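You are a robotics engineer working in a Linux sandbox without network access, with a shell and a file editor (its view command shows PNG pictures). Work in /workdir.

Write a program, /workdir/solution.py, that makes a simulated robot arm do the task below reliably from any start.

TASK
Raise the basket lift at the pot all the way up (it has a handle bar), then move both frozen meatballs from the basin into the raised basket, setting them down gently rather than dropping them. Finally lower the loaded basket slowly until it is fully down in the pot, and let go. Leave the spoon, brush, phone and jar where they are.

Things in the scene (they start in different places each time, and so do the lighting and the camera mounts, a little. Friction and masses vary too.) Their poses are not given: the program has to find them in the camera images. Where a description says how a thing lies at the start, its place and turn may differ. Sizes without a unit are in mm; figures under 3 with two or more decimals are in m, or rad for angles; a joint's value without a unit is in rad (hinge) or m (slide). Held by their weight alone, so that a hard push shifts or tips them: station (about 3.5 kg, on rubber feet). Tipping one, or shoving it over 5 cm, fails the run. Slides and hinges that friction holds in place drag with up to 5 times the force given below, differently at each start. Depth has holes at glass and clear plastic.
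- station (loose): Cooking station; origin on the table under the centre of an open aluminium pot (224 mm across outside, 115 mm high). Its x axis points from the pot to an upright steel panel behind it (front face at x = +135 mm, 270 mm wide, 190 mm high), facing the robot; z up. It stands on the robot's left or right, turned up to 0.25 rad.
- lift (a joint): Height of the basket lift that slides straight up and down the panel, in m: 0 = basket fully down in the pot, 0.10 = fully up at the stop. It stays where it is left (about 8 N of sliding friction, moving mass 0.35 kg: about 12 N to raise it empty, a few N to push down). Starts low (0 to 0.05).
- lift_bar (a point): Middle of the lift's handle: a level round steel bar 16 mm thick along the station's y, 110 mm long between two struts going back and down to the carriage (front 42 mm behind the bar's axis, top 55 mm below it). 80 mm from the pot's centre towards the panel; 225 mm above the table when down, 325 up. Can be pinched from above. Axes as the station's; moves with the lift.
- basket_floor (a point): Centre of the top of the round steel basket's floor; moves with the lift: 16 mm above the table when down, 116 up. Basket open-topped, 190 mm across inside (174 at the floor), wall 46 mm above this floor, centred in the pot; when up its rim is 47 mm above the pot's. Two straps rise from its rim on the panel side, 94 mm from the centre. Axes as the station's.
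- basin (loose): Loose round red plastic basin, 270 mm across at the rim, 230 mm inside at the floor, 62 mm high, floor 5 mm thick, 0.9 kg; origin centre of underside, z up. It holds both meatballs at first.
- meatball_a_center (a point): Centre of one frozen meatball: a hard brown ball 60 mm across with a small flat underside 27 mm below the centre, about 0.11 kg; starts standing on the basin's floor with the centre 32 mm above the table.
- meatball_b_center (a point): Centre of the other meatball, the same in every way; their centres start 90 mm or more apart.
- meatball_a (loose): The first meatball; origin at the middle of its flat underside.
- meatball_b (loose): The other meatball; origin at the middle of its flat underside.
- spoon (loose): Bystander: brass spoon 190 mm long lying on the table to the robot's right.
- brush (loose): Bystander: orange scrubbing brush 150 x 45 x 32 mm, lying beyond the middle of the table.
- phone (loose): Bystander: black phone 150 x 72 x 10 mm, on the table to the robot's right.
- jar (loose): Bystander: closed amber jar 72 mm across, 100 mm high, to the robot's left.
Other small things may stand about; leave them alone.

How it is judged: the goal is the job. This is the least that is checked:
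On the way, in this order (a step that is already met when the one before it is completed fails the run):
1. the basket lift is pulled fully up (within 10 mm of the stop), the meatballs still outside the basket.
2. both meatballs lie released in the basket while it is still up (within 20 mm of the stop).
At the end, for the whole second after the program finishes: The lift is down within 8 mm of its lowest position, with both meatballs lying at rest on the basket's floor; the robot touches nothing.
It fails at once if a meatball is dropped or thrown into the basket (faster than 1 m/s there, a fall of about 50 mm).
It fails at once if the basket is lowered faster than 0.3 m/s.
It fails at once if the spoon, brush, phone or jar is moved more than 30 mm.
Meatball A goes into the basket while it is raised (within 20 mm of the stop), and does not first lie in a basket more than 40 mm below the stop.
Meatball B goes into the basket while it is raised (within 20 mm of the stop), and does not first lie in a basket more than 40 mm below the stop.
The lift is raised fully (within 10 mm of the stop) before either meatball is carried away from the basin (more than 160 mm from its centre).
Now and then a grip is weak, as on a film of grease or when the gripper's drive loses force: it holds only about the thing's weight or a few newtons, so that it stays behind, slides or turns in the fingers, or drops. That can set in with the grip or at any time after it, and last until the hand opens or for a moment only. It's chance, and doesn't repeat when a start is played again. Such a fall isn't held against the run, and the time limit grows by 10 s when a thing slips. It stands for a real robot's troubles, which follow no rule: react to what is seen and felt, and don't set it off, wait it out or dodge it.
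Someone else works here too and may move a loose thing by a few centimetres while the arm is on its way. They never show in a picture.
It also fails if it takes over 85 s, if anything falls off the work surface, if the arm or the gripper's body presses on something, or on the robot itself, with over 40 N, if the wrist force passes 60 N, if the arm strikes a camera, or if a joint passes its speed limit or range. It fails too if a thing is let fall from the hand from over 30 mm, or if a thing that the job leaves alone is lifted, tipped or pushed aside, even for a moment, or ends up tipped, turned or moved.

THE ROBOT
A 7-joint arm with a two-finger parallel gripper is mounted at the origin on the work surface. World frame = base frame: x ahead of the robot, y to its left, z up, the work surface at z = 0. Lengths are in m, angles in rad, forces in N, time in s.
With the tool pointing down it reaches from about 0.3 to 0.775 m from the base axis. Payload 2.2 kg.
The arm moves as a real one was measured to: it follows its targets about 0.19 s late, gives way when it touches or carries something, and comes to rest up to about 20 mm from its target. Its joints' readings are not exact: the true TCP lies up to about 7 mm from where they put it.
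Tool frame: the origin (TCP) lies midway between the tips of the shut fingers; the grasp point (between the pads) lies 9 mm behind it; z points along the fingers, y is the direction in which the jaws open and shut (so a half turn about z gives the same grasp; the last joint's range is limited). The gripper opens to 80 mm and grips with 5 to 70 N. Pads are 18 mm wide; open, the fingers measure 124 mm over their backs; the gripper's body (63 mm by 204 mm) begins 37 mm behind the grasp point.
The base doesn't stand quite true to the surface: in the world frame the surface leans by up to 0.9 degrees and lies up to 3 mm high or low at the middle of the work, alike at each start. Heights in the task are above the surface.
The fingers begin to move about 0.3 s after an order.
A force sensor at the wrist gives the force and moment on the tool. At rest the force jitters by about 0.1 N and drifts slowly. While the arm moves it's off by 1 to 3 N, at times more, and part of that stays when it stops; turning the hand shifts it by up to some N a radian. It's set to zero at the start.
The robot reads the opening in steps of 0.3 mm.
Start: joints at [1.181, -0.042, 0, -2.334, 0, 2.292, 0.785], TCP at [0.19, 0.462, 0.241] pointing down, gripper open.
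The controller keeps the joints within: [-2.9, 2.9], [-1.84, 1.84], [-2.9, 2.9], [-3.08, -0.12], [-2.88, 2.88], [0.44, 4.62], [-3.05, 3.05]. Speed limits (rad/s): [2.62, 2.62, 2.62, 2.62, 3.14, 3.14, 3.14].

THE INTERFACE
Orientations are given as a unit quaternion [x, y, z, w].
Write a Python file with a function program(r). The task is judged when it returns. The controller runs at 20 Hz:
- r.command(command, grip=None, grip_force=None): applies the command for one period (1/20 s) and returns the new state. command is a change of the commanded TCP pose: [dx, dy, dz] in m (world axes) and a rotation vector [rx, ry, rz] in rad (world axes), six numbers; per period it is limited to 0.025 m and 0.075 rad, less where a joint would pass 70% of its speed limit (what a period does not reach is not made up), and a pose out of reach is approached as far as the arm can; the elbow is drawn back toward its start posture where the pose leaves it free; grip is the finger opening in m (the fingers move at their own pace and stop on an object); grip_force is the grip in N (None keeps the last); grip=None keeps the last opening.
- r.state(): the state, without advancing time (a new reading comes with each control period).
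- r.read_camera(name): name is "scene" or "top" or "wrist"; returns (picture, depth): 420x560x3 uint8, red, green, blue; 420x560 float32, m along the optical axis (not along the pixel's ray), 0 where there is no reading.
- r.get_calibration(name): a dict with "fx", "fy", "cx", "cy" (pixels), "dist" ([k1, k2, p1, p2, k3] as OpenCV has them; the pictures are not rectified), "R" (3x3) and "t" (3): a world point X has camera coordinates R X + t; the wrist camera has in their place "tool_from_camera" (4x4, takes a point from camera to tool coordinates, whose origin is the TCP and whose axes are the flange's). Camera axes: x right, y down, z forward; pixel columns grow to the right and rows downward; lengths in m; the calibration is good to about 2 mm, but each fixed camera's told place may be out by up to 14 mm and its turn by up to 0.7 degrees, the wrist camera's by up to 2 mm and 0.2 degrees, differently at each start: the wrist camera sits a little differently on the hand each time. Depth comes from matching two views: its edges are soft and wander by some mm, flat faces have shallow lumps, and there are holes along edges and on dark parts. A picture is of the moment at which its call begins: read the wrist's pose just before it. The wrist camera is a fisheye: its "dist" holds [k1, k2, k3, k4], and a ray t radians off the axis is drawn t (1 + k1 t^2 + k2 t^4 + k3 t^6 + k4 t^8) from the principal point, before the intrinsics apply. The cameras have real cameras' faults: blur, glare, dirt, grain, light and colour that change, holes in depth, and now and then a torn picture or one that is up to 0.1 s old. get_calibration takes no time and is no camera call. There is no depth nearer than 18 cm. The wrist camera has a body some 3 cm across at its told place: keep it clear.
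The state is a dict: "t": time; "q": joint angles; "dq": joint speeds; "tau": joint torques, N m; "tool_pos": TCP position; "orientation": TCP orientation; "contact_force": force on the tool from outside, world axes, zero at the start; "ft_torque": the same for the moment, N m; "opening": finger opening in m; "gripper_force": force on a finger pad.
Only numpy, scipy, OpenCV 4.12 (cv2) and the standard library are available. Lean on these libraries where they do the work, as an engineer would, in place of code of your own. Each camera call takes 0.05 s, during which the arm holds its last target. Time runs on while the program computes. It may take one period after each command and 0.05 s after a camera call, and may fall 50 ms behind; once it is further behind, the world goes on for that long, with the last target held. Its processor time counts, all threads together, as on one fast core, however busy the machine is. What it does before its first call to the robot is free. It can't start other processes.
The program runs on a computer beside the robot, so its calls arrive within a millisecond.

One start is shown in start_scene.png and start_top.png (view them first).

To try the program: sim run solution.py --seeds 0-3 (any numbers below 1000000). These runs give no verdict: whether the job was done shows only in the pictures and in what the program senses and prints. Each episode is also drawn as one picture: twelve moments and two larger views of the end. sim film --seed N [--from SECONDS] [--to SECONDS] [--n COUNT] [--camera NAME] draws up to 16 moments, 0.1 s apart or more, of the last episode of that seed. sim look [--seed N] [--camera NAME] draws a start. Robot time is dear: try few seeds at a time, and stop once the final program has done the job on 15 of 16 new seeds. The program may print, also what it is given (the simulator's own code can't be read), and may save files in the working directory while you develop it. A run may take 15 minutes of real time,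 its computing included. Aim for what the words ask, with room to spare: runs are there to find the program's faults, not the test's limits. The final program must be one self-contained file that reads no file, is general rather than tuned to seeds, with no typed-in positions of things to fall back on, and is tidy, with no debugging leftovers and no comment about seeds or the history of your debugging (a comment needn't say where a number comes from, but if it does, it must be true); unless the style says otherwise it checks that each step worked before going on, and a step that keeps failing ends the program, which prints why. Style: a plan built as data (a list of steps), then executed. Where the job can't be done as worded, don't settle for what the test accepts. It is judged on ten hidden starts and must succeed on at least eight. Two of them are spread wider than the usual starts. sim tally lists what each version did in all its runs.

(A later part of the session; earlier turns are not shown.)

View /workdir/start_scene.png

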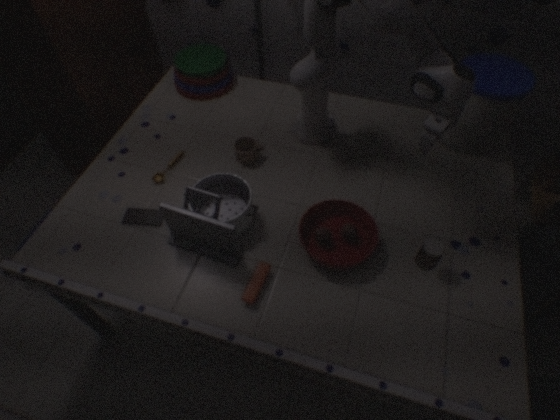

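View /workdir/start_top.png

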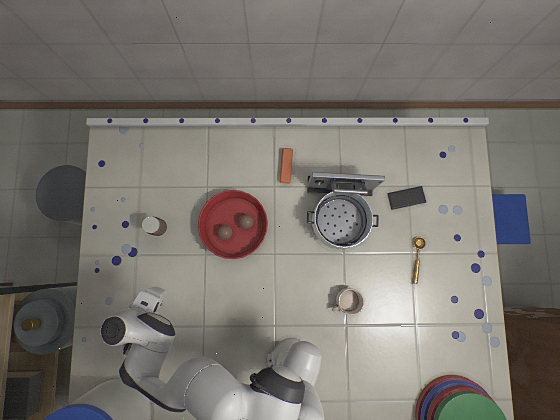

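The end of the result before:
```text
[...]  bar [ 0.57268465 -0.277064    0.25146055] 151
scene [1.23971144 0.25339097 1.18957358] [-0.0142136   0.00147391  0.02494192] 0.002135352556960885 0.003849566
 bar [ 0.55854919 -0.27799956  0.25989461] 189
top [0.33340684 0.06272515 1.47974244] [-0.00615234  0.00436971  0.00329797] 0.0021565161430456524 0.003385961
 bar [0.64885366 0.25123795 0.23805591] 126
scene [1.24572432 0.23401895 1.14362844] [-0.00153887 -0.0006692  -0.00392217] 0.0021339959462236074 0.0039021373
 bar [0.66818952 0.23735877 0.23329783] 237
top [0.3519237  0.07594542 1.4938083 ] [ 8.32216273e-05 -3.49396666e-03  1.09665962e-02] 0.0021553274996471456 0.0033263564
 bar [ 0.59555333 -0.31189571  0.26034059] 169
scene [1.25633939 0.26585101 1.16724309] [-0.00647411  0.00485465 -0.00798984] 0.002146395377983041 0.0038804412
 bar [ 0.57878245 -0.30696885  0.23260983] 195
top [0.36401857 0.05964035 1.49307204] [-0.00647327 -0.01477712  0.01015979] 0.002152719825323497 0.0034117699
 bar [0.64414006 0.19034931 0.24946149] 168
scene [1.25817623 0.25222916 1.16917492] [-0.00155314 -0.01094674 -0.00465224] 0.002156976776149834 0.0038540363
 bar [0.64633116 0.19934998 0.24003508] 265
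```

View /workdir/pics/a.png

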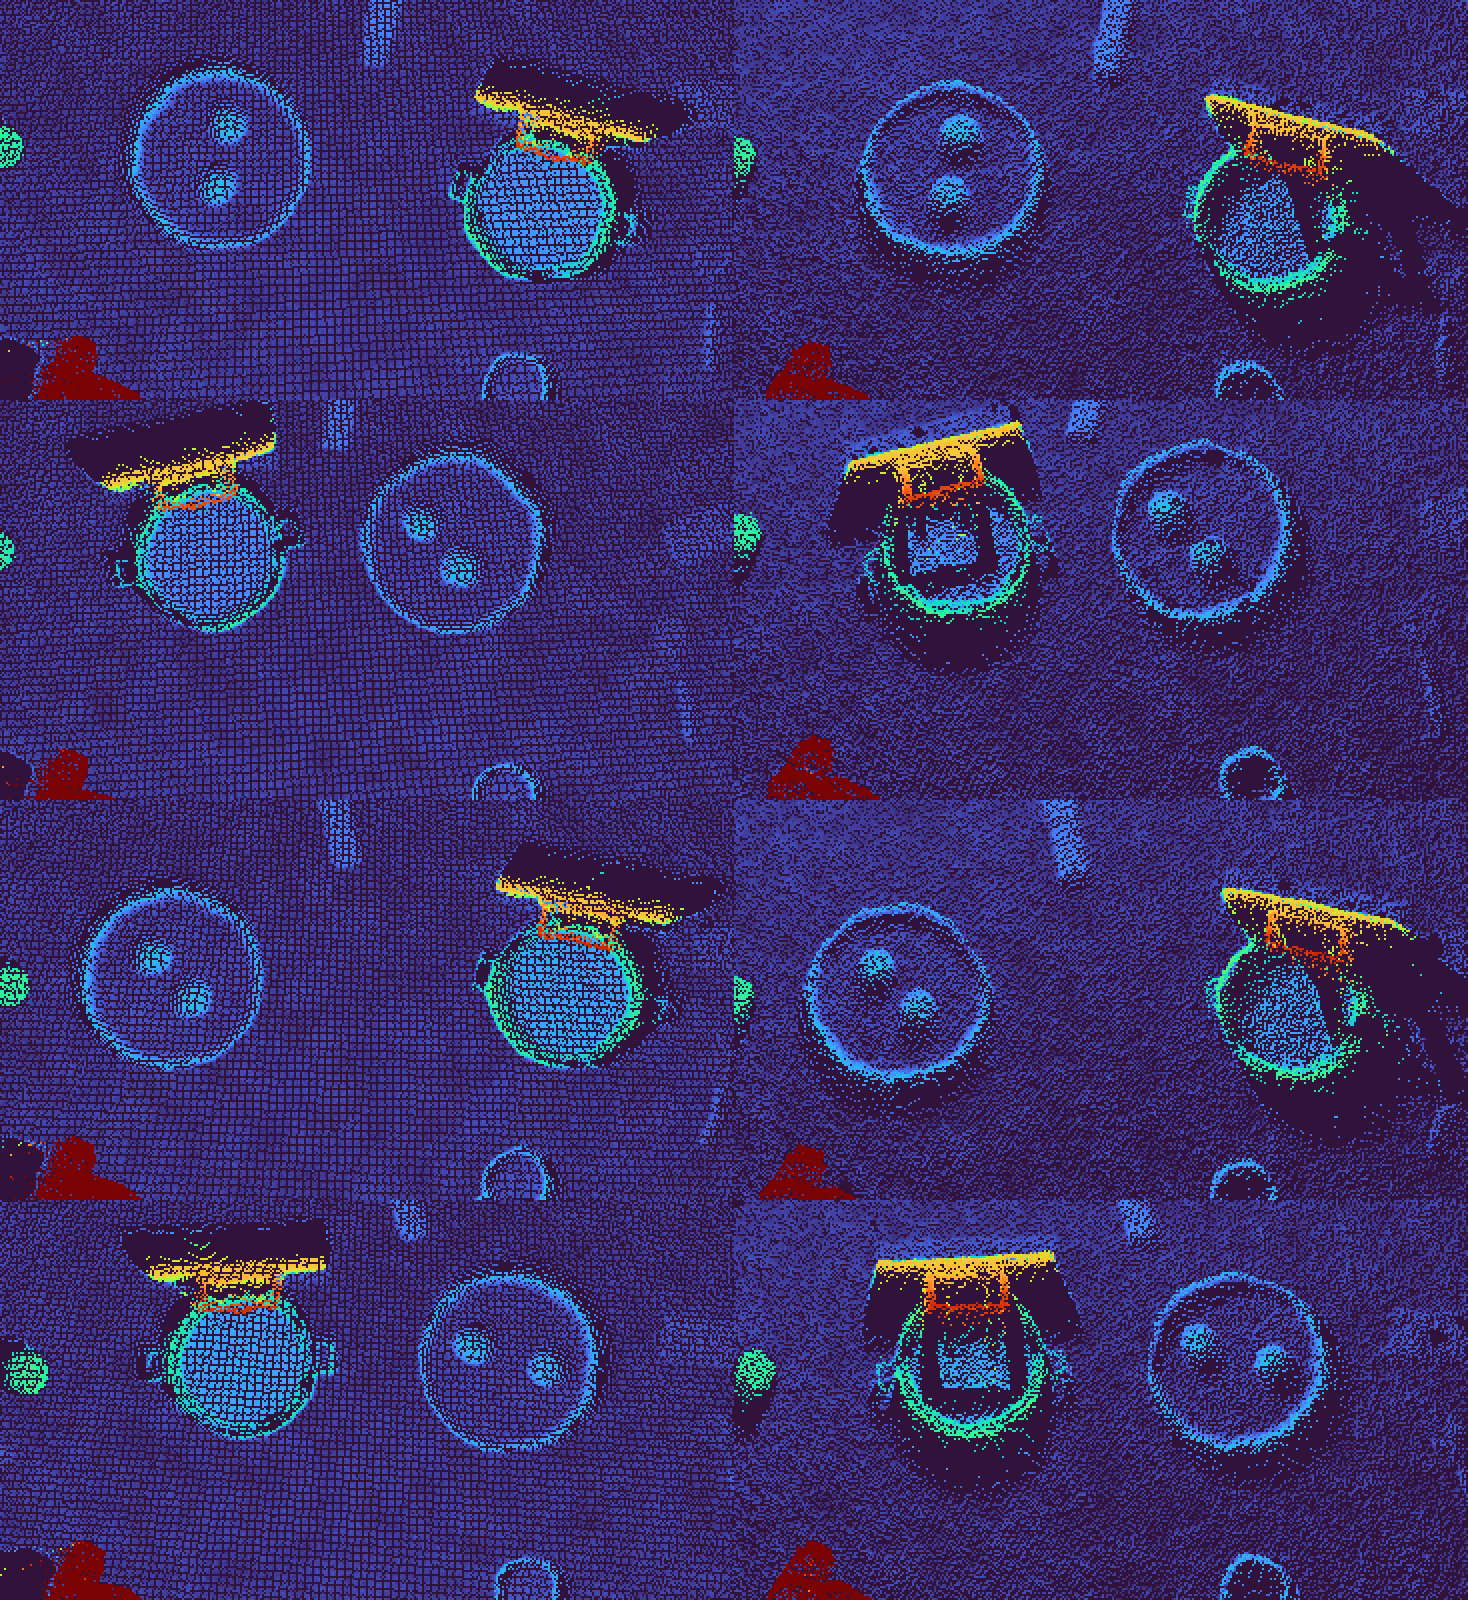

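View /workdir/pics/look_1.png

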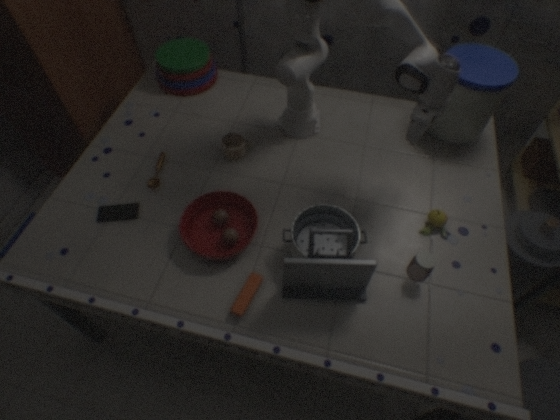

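```bash
cd /workdir; cat > explore.py <<'E'
import numpy as np, pickle, cv2
from scipy.spatial.transform import Rotation as Rot
def down(psi,tilt=0): return Rot.from_euler('z',psi)*Rot.from_euler('y',tilt)*Rot.from_euler('x',np.pi)
def program(r):
    c=r.get_calibration('top'); im,z=r.read_camera('top')
    v,u=np.mgrid[:420,:560]
    P=np.dstack([(u-c['cx'])/c['fx']*z,(v-c['cy'])/c['fy']*z,z]); W=(P-c['t'])@c['R']
    m=(z>0)&(W[...,0]>.33)&(W[...,0]<.85)&(abs(W[...,1])<.5); Q=W[m]; C=im[m].astype(float); Q[:,2]-=np.median(Q[:,2])
    bar=np.median(Q[(Q[:,2]>.215)&(Q[:,2]<.3)],0)
    pan=Q[(Q[:,2]>.16)&(Q[:,2]<.2)][:,:2]; e=np.linalg.eigh(np.cov(pan.T))[1][:,0]; e*=np.sign(e[0]); yaw=np.arctan2(e[1],e[0]); ex=np.r_[e,0]
    basin=np.median(Q[(C[:,0]>1.6*C[:,1])&(C[:,1]<1.2*C[:,2])],0)
    print(bar,yaw,basin)
    s=r.state(); cp=s['tool_pos'].copy(); cr=Rot.from_quat(s['orientation']); log=[]; views=[]
    def go(p,R,T,w=14):
        nonlocal cp,cr
        p0=cp.copy(); rv=(R*cr.inv()).as_rotvec(); n=int(T*20); l=0
        for i in range(1,n+1+w):
            a=min(i/n,1); a=a*a*(3-2*a)
            s=r.command(np.r_[(p-p0)*(a-l),rv*(a-l)]); l=a
            log.append((s,p0+(p-p0)*a,(Rot.from_rotvec(rv*a)*cr).as_quat()))
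        cp=p.copy();cr=R
        print('%.1f'%s['t'],((s['tool_pos']-p)*1e3).round(1),(Rot.from_quat(s['orientation'])*R.inv()).as_rotvec().round(3),s['contact_force'].round(1),s['q'].round(2))
    def snap(n):
        for i in range(2):
            s=r.state(); views.append((n,s,*r.read_camera('wrist')))
    Z=np.array([0,0,1.])
    go(cp+Z*.15,cr,.8,0)
    go(bar-ex*.08+Z*.14,down(yaw+np.pi/2),2);snap('bar')
    go(bar+Z*.11,down(yaw+np.pi/2),.8);snap('bar2')
    go(bar+Z*.05,down(yaw+np.pi/2),.8);snap('bar3')
    go(bar+Z*.05+ex*.005,down(yaw+np.pi/2),.2)
    go(bar+Z*.05-ex*.005,down(yaw+np.pi/2),.2)
    p=bar-ex*.12;p[2]=.3
    go(p+Z*.05,down(yaw+np.pi),2);snap('basket')
    go(basin+Z*.3,down(yaw+np.pi),1.5,0)
    go(basin+Z*.18,down(yaw+np.pi),1);snap('basin')
    go(basin+Z*.10,down(yaw+np.pi),1);snap('basin2')
    pickle.dump((log,views,r.get_calibration('wrist'),bar,yaw,basin),open('data/e%d.pkl'%(bar[1]>0),'wb'))
E
sim run explore.py --seeds 0-1
cat > v.py <<'E'
import pickle,numpy as np,cv2
for k in (0,1):
    log,views,c,*_=pickle.load(open(f'data/e{k}.pkl','rb'))
    cv2.imwrite(f'pics/e{k}.png',np.vstack([np.hstack([im[...,::-1],cv2.applyColorMap(np.clip((z-.15)*600,0,255).astype(np.uint8),cv2.COLORMAP_TURBO)]) for n,s,im,z in views[::2] if n!='bar3']))
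E
python3 v.py
```

View /workdir/pics/e0.png

View /workdir/pics/e1.png

```text
seed 0: ran (17.85 s)
  peaks (forces smoothed over 0.04 s; joint_speed as a share of its limit): {'wrist_N': 1.93, 'joint_speed': 0.38}
  printed:
    [ 0.5701683  -0.2716992   0.24860472] -0.25175215524080685 [0.5517492  0.24784727 0.00385613]
    0.8 [  1.2   3.  -26.9] [ 0.01  -0.004 -0.   ] [ 0.2 -1.6  1.5] [ 1.18 -0.17  0.   -2.15  0.    1.99  0.79]
    3.5 [-22.3  41.   -1.4] [ 0.005  0.012 -0.01 ] [-0.2 -0.2 -0.2] [ 0.32 -0.17 -0.7  -2.04 -0.12  1.89 -0.85]
    5.2 [-19.4  39.8  -4.4] [ 0.003  0.013 -0.012] [-0.9 -0.1 -0.4] [-0.    0.15 -0.42 -1.8   0.06  1.92 -0.96]
    6.8 [-15.7  39.5  -2.5] [ 0.016  0.018 -0.01 ] [-0.1  0.2  0.3] [-0.17  0.2  -0.24 -1.88  0.06  2.04 -0.96]
    7.8 [-19.5  41.4  -3.8] [ 0.022  0.015 -0.004] [-0.3  0.3 -0.1] [-0.23  0.2  -0.18 -1.88  0.05  2.05 -0.96]
    8.7 [-10.8  37.2  -4.4] [0.021 0.017 0.001] [-0.1 -0.1 -0.1] [-0.28  0.2  -0.13 -1.88  0.04  2.05 -0.96]
    11.3 [-8.  37.1 -4.5] [ 0.011  0.001 -0.017] [-1.9 -1.3 -0.2] [-0.35 -0.19 -0.08 -2.21 -0.01  2.02 -2.51]
    12.9 [-35.2  13.6   1.9] [0.004 0.005 0.017] [-1.7 -1.3  1.2] [ 0.1   0.11  0.38 -1.97 -0.04  2.07 -1.62]
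    14.7 [-17.2  36.7  -4.9] [-0.007  0.027  0.015] [-1.9 -1.5  0.1] [ 0.3   0.36  0.2  -1.97 -0.08  2.29 -1.58]
    16.4 [-18.6  35.6  -3.3] [-0.013  0.022  0.009] [-1.9 -1.2  0. ] [ 0.4   0.49  0.09 -1.99 -0.07  2.45 -1.58]
seed 1: ran (17.85 s)
  peaks (forces smoothed over 0.04 s; joint_speed as a share of its limit): {'wrist_N': 1.69, 'joint_speed': 0.36}
  printed:
    [0.64705381 0.2499897  0.23924556] 0.21332749494971395 [ 0.59269226 -0.14151081  0.00565918]
    0.8 [  1.3   3.  -26.9] [ 0.01  -0.004 -0.   ] [-0.9 -0.6  0.5] [ 1.18 -0.17  0.   -2.15 -0.    1.99  0.79]
    3.5 [-1.4  1.2 -4.4] [ 0.004 -0.014 -0.01 ] [ 0.5  0.8 -0.1] [ 0.65  0.17 -0.28 -1.72  0.05  1.89 -0.63]
    5.2 [-0.6  1.7 -4.5] [ 0.003 -0.012 -0.011] [0.4 0.4 0.4] [ 0.49  0.45 -0.16 -1.39  0.07  1.84 -0.65]
    6.8 [-0.6  2.3 -2.9] [ 0.002  0.021 -0.004] [0.4 0.7 0.2] [ 0.44  0.5  -0.09 -1.45  0.05  1.93 -0.65]
    7.8 [-5.3  0.5 -3.3] [0.003 0.022 0.001] [0.3 0.2 0.3] [ 0.42  0.5  -0.06 -1.45  0.04  1.93 -0.65]
    8.7 [ 4.   3.4 -5. ] [0.003 0.022 0.007] [0.3 0.6 0.1] [ 0.41  0.5  -0.05 -1.46  0.04  1.93 -0.65]
    11.3 [ 2.8  2.8 -3.9] [-0.004  0.029 -0.017] [ 0.2  1.7 -0.2] [ 0.32  0.09  0.08 -1.88  0.    1.94 -2.15]
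    12.9 [-16.2  14.9  -0.1] [-0.008  0.027 -0.013] [0.7 1.3 1.5] [-0.03  0.16 -0.19 -1.9   0.02  2.03 -2.79]
    14.7 [-2.2  0.5 -4.3] [-0.006  0.033 -0.01 ] [-0.2  1.5  0.2] [-0.12  0.35 -0.11 -1.96  0.03  2.28 -2.81]
    16.4 [-3.7  1.5 -3.4] [ 0.    0.03 -0.01] [-0.2  1.6  0.1] [-0.17  0.49 -0.06 -1.98  0.03  2.44 -2.81]
seed 0 drawn, picture: /workdir/pics/film_6_0.png
seed 1 drawn, picture: /workdir/pics/film_6_1.png
2 run
```

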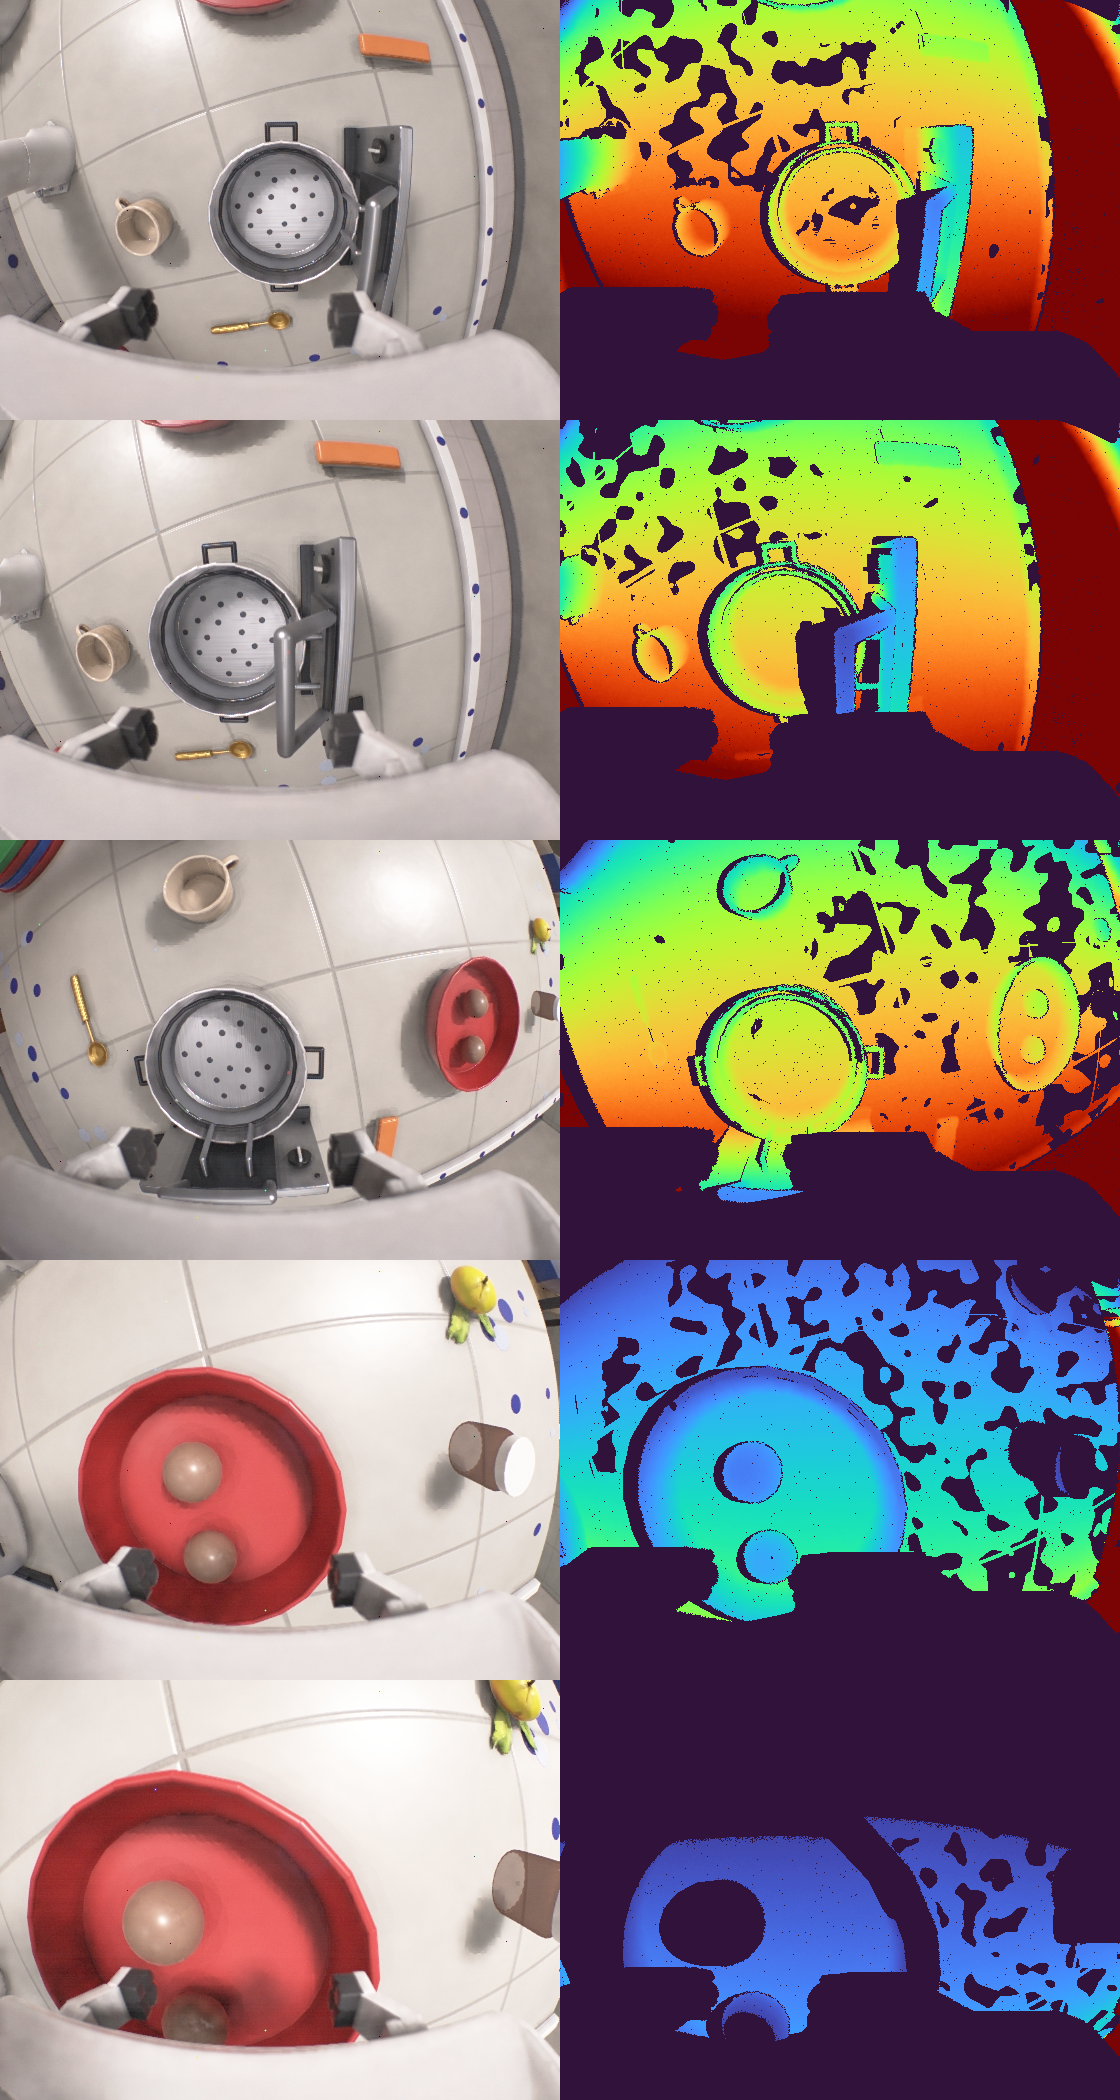

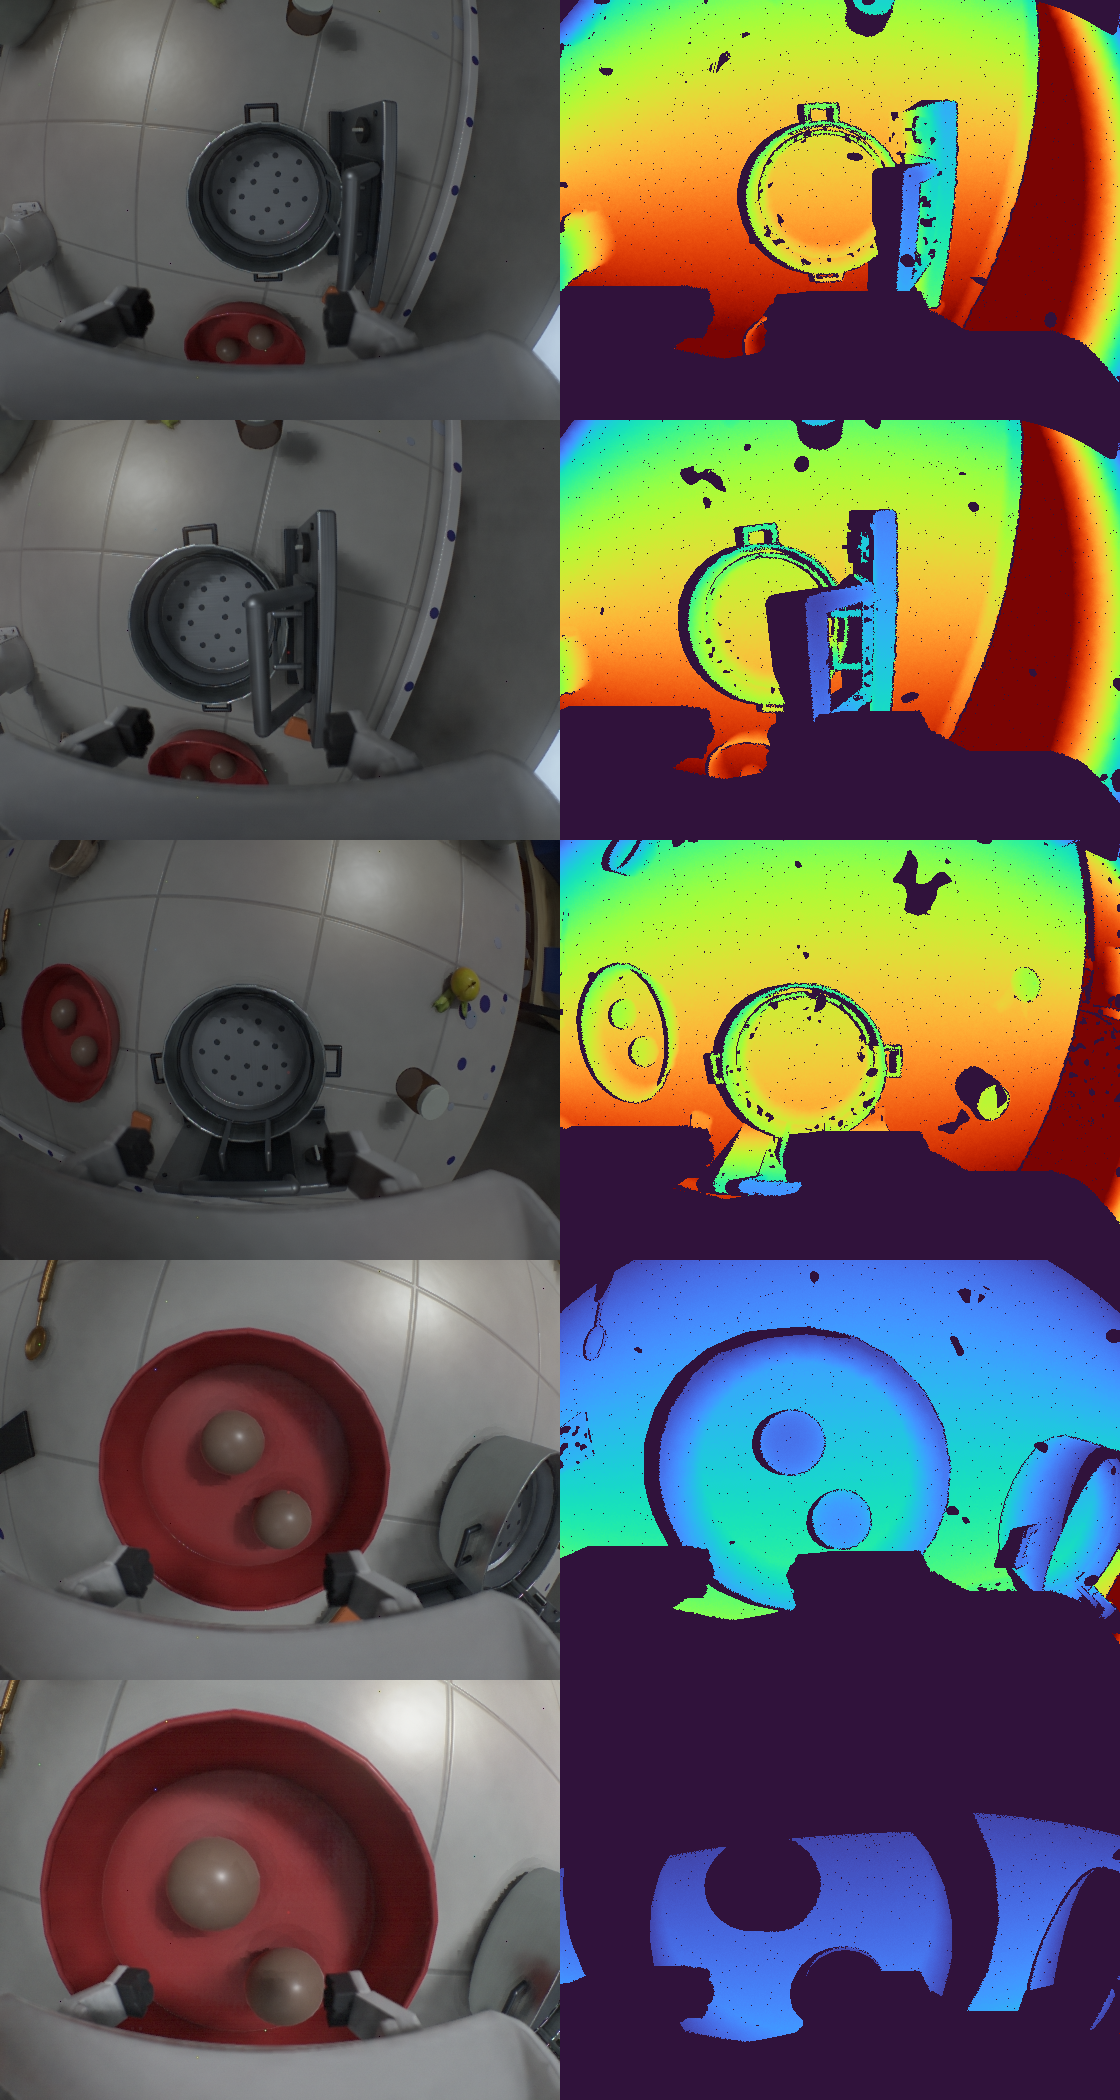

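```bash
cd /workdir; cat > v.py <<'E'
import pickle,numpy as np,cv2
from scipy.spatial.transform import Rotation as Rot
np.set_printoptions(suppress=True,linewidth=200)
rows=[]
for k in (0,1):
    log,views,c,bar,yaw,basin=pickle.load(open(f'data/e{k}.pkl','rb'))
    v,u=np.mgrid[:420,:560]
    K=np.array([[c['fx'],0,c['cx']],[0,c['fy'],c['cy']],[0,0,1]])
    xy=cv2.fisheye.undistortPoints(np.dstack([u,v]).reshape(-1,1,2).astype(float),K,c['dist']).reshape(420,560,2)
    for n,s,im,z in views[::2]:
        P=np.dstack([xy*z[...,None],z])[z>0];T=c['tool_from_camera'];W=Rot.from_quat(s['orientation']).apply(P@T[:3,:3].T+T[:3,3])+s['tool_pos']
        m=np.linalg.norm(W[:,:2]-s['tool_pos'][:2],axis=1)<.35;Q=W[m];C=im[z>0][m];kk=abs(Q[:,2])<.03
        for t in (.01,.005,.003):
            A=np.c_[Q[:,:2]-[.55,0],np.ones(len(Q))];p=np.linalg.lstsq(A[kk],Q[kk,2],rcond=None)[0];h=Q[:,2]-A@p;kk=abs(h)<t
        print(k,n,p.round(4),h[kk].std().round(5))
        if n in('bar','bar2'):
            L=Rot.from_euler('z',-yaw).apply(Q-bar)+[.08,0,0];L[:,2]=h;row=[]
            for a,b,mm in ((0,2,abs(L[:,1])<.045),(1,2,L[:,0]>-.02),(0,1,h>.02)):
                g=np.zeros((480,520,3),np.uint8);U=(L[mm,a]*1500+260).astype(int);V=((450 if b==2 else 240)-L[mm,b]*1500).astype(int);o=(U>=0)&(U<520)&(V>=0)&(V<480)
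                g[::75]=50;g[:,35::75]=50
                g[V[o],U[o]]=255;row.append(g)
            rows.append(np.hstack(row))
cv2.imwrite('pics/a.png',np.vstack(rows))
for s,p,q in log[45:165:2]: print('%.2f'%s['t'],(p*1e3).round(1),((s['tool_pos']-p)*1e3).round(1),s['contact_force'].round(1))
E
python3 v.py
```

View /workdir/pics/a.png

View /workdir/pics/film_6_1.png

```text
0 bar [-0.0032 -0.0163  0.0031] 0.00115
0 bar2 [-0.0032 -0.0167  0.0034] 0.00108
0 bar3 [-0.0028 -0.0169  0.0034] 0.00097
0 basket [-0.0001 -0.0216  0.0028] 0.00106
0 basin [ 0.0185 -0.0199  0.0123] 0.00155
0 basin2 [ 0.0107 -0.0318  0.0171] 0.00134
1 bar [ 0.0054 -0.0118  0.0058] 0.00112
1 bar2 [ 0.006  -0.0123  0.0059] 0.00107
1 bar3 [ 0.0062 -0.0118  0.0058] 0.00097
1 basket [ 0.009  -0.0121  0.0062] 0.00107
1 basin [ 0.0135 -0.0151  0.0051] 0.00158
1 basin2 [ 0.0061 -0.0322  0.0054] 0.00129
2.35 [509.7 268.9 380.9] [-50.9  19.3   0.3] [0.4 1.  1.2]
2.45 [529.5 256.9 380.4] [-46.3  17.   -0.2] [ 0.2 -1.5  0.6]
2.55 [545.8 247.  379.9] [-40.1  14.4  -0.9] [ 0.4  0.9 -1.2]
2.65 [558.3 239.5 379.5] [-32.8  11.1  -1.9] [1.3 0.8 1.3]
2.75 [566.1 234.7 379.3] [-24.3   6.8  -2.9] [ 0.6 -0.3  2. ]
2.85 [568.9 233.1 379.2] [-14.4   1.4  -3.8] [ 1.5 -0.   0.1]
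2.95 [568.9 233.1 379.2] [-5.9 -2.8 -4.7] [-0.1 -0.4  0.1]
3.05 [568.9 233.1 379.2] [-1.9 -3.4 -5.2] [ 0.7 -0.4 -0.4]
3.15 [568.9 233.1 379.2] [-1.1 -1.7 -5.2] [0.7 0.7 0.3]
3.25 [568.9 233.1 379.2] [-1.5  0.1 -4.8] [ 0.7  1.1 -0.5]
3.35 [568.9 233.1 379.2] [-1.6  1.1 -4.4] [-0.1  0.1  0.1]
3.45 [568.9 233.1 379.2] [-1.5  1.2 -4.3] [0.1 0.8 0.2]
3.55 [568.9 233.1 379.2] [-1.4  1.2 -4.4] [ 0.5  0.8 -0.1]
3.75 [572.2 233.8 378. ] [-4.5  0.4 -3.3] [ 0.8  0.6 -0.2]
3.85 [581.1 235.7 374.6] [-13.1  -1.4   0.2] [ 0.2  0.9 -0.4]
3.95 [593.6 238.4 369.8] [-23.   -3.7   5. ] [-1.2  0.1 -1.2]
4.05 [608.  241.5 364.2] [-30.8  -6.    9.1] [-0.2  1.4  0.6]
4.15 [622.3 244.6 358.7] [-34.7  -7.7  11.1] [ 0.3 -0.2  1. ]
4.25 [634.8 247.3 353.9] [-34.2  -8.   10.4] [ 0.2 -0.9 -0.4]
4.35 [643.7 249.3 350.5] [-29.2  -7.2   7.2] [1.4 0.  1.1]
4.45 [647.1 250.  349.2] [-19.6  -5.3   1.7] [0.4 0.5 0.8]
4.55 [647.1 250.  349.2] [-9.7 -3.1 -3.9] [2.5 0.7 0.6]
4.65 [647.1 250.  349.2] [-3.9 -1.5 -7.4] [ 1.6 -0.2  0. ]
4.75 [647.1 250.  349.2] [-1.5 -0.4 -8. ] [ 0.9  0.9 -0. ]
4.85 [647.1 250.  349.2] [-0.9  0.4 -6.7] [0.7 0.7 0.2]
4.95 [647.1 250.  349.2] [-0.7  1.  -5.2] [ 0.  -0.   0.1]
5.05 [647.1 250.  349.2] [-0.6  1.4 -4.5] [0.1 0.4 0.1]
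5.15 [647.1 250.  349.2] [-0.6  1.7 -4.5] [0.4 0.4 0.4]
5.35 [647.1 250.  346.7] [-0.7  1.9 -2.2] [0.4 0.4 0. ]
5.45 [647.1 250.  339.9] [-0.7  2.1  4.4] [0.4 0.4 0.2]
5.55 [647.1 250.  330.3] [-0.8  2.4 12.8] [0.8 0.3 0.9]
5.65 [647.1 250.  319.2] [-1.   2.6 19.6] [ 1.2  0.6 -0. ]
5.75 [647.1 250.  308.2] [-1.8  2.3 22.4] [ 0.5  2.4 -0. ]
5.85 [647.1 250.  298.6] [-1.5  2.4 21. ] [0.3 0.6 0.1]
5.95 [647.1 250.  291.8] [-0.9  2.4 15.8] [-0.6  0.7 -0.8]
6.05 [647.1 250.  289.2] [-0.6  2.4  7.7] [ 1.  -0.3  0.5]
6.15 [647.1 250.  289.2] [-0.6  2.4  0.5] [ 0.7  0.9 -0.8]
6.25 [647.1 250.  289.2] [-0.9  2.4 -2.4] [ 0.3  1.  -0. ]
6.35 [647.1 250.  289.2] [-0.8  2.4 -2.6] [ 0.2  0.5 -0.3]
6.45 [647.1 250.  289.2] [-0.7  2.4 -2.6] [ 0.3  0.5 -0.1]
6.55 [647.1 250.  289.2] [-0.7  2.3 -2.7] [0.3 0.7 0.1]
6.65 [647.1 250.  289.2] [-0.6  2.3 -2.8] [0.2 0.6 0.1]
6.75 [647.1 250.  289.2] [-0.6  2.3 -2.9] [0.4 0.7 0.2]
6.95 [649.5 250.5 289.2] [-3.1  1.7 -3. ] [ 0.3  0.8 -0.1]
7.05 [651.9 251.  289.2] [-5.5  1.1 -3. ] [ 0.6  0.5 -0.1]
7.15 [651.9 251.  289.2] [-5.4  0.9 -3. ] [0.3 0.8 0.3]
7.25 [651.9 251.  289.2] [-5.3  0.7 -3.1] [0.2 0.5 0.1]
7.35 [651.9 251.  289.2] [-5.3  0.6 -3.1] [0.1 0.3 0.1]
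7.45 [651.9 251.  289.2] [-5.3  0.5 -3.2] [0.5 0.5 0.2]
7.55 [651.9 251.  289.2] [-5.3  0.5 -3.2] [0.3 0.4 0.1]
7.65 [651.9 251.  289.2] [-5.3  0.5 -3.2] [0.3 0.4 0.1]
7.75 [651.9 251.  289.2] [-5.3  0.5 -3.3] [0.3 0.2 0.3]
7.85 [647.1 250.  289.2] [-0.4  1.6 -3.3] [0.2 0.7 0.2]
7.95 [642.2 248.9 289.2] [ 4.5  2.7 -3.3] [0.6 0.5 0.2]
8.05 [642.2 248.9 289.2] [ 4.5  3.1 -3.6] [0.2 1.  0.1]
8.15 [642.2 248.9 289.2] [ 4.2  3.5 -4.3] [0.6 0.3 0.3]
8.25 [642.2 248.9 289.2] [ 4.   3.7 -4.9] [0.2 0.6 0. ]
8.35 [642.2 248.9 289.2] [ 3.9  3.6 -5. ] [0.4 0.5 0.2]
8.45 [642.2 248.9 289.2] [ 3.9  3.6 -5. ] [ 0.6  0.7 -0. ]
8.55 [642.2 248.9 289.2] [ 4.   3.5 -5. ] [0.4 0.7 0.3]
```

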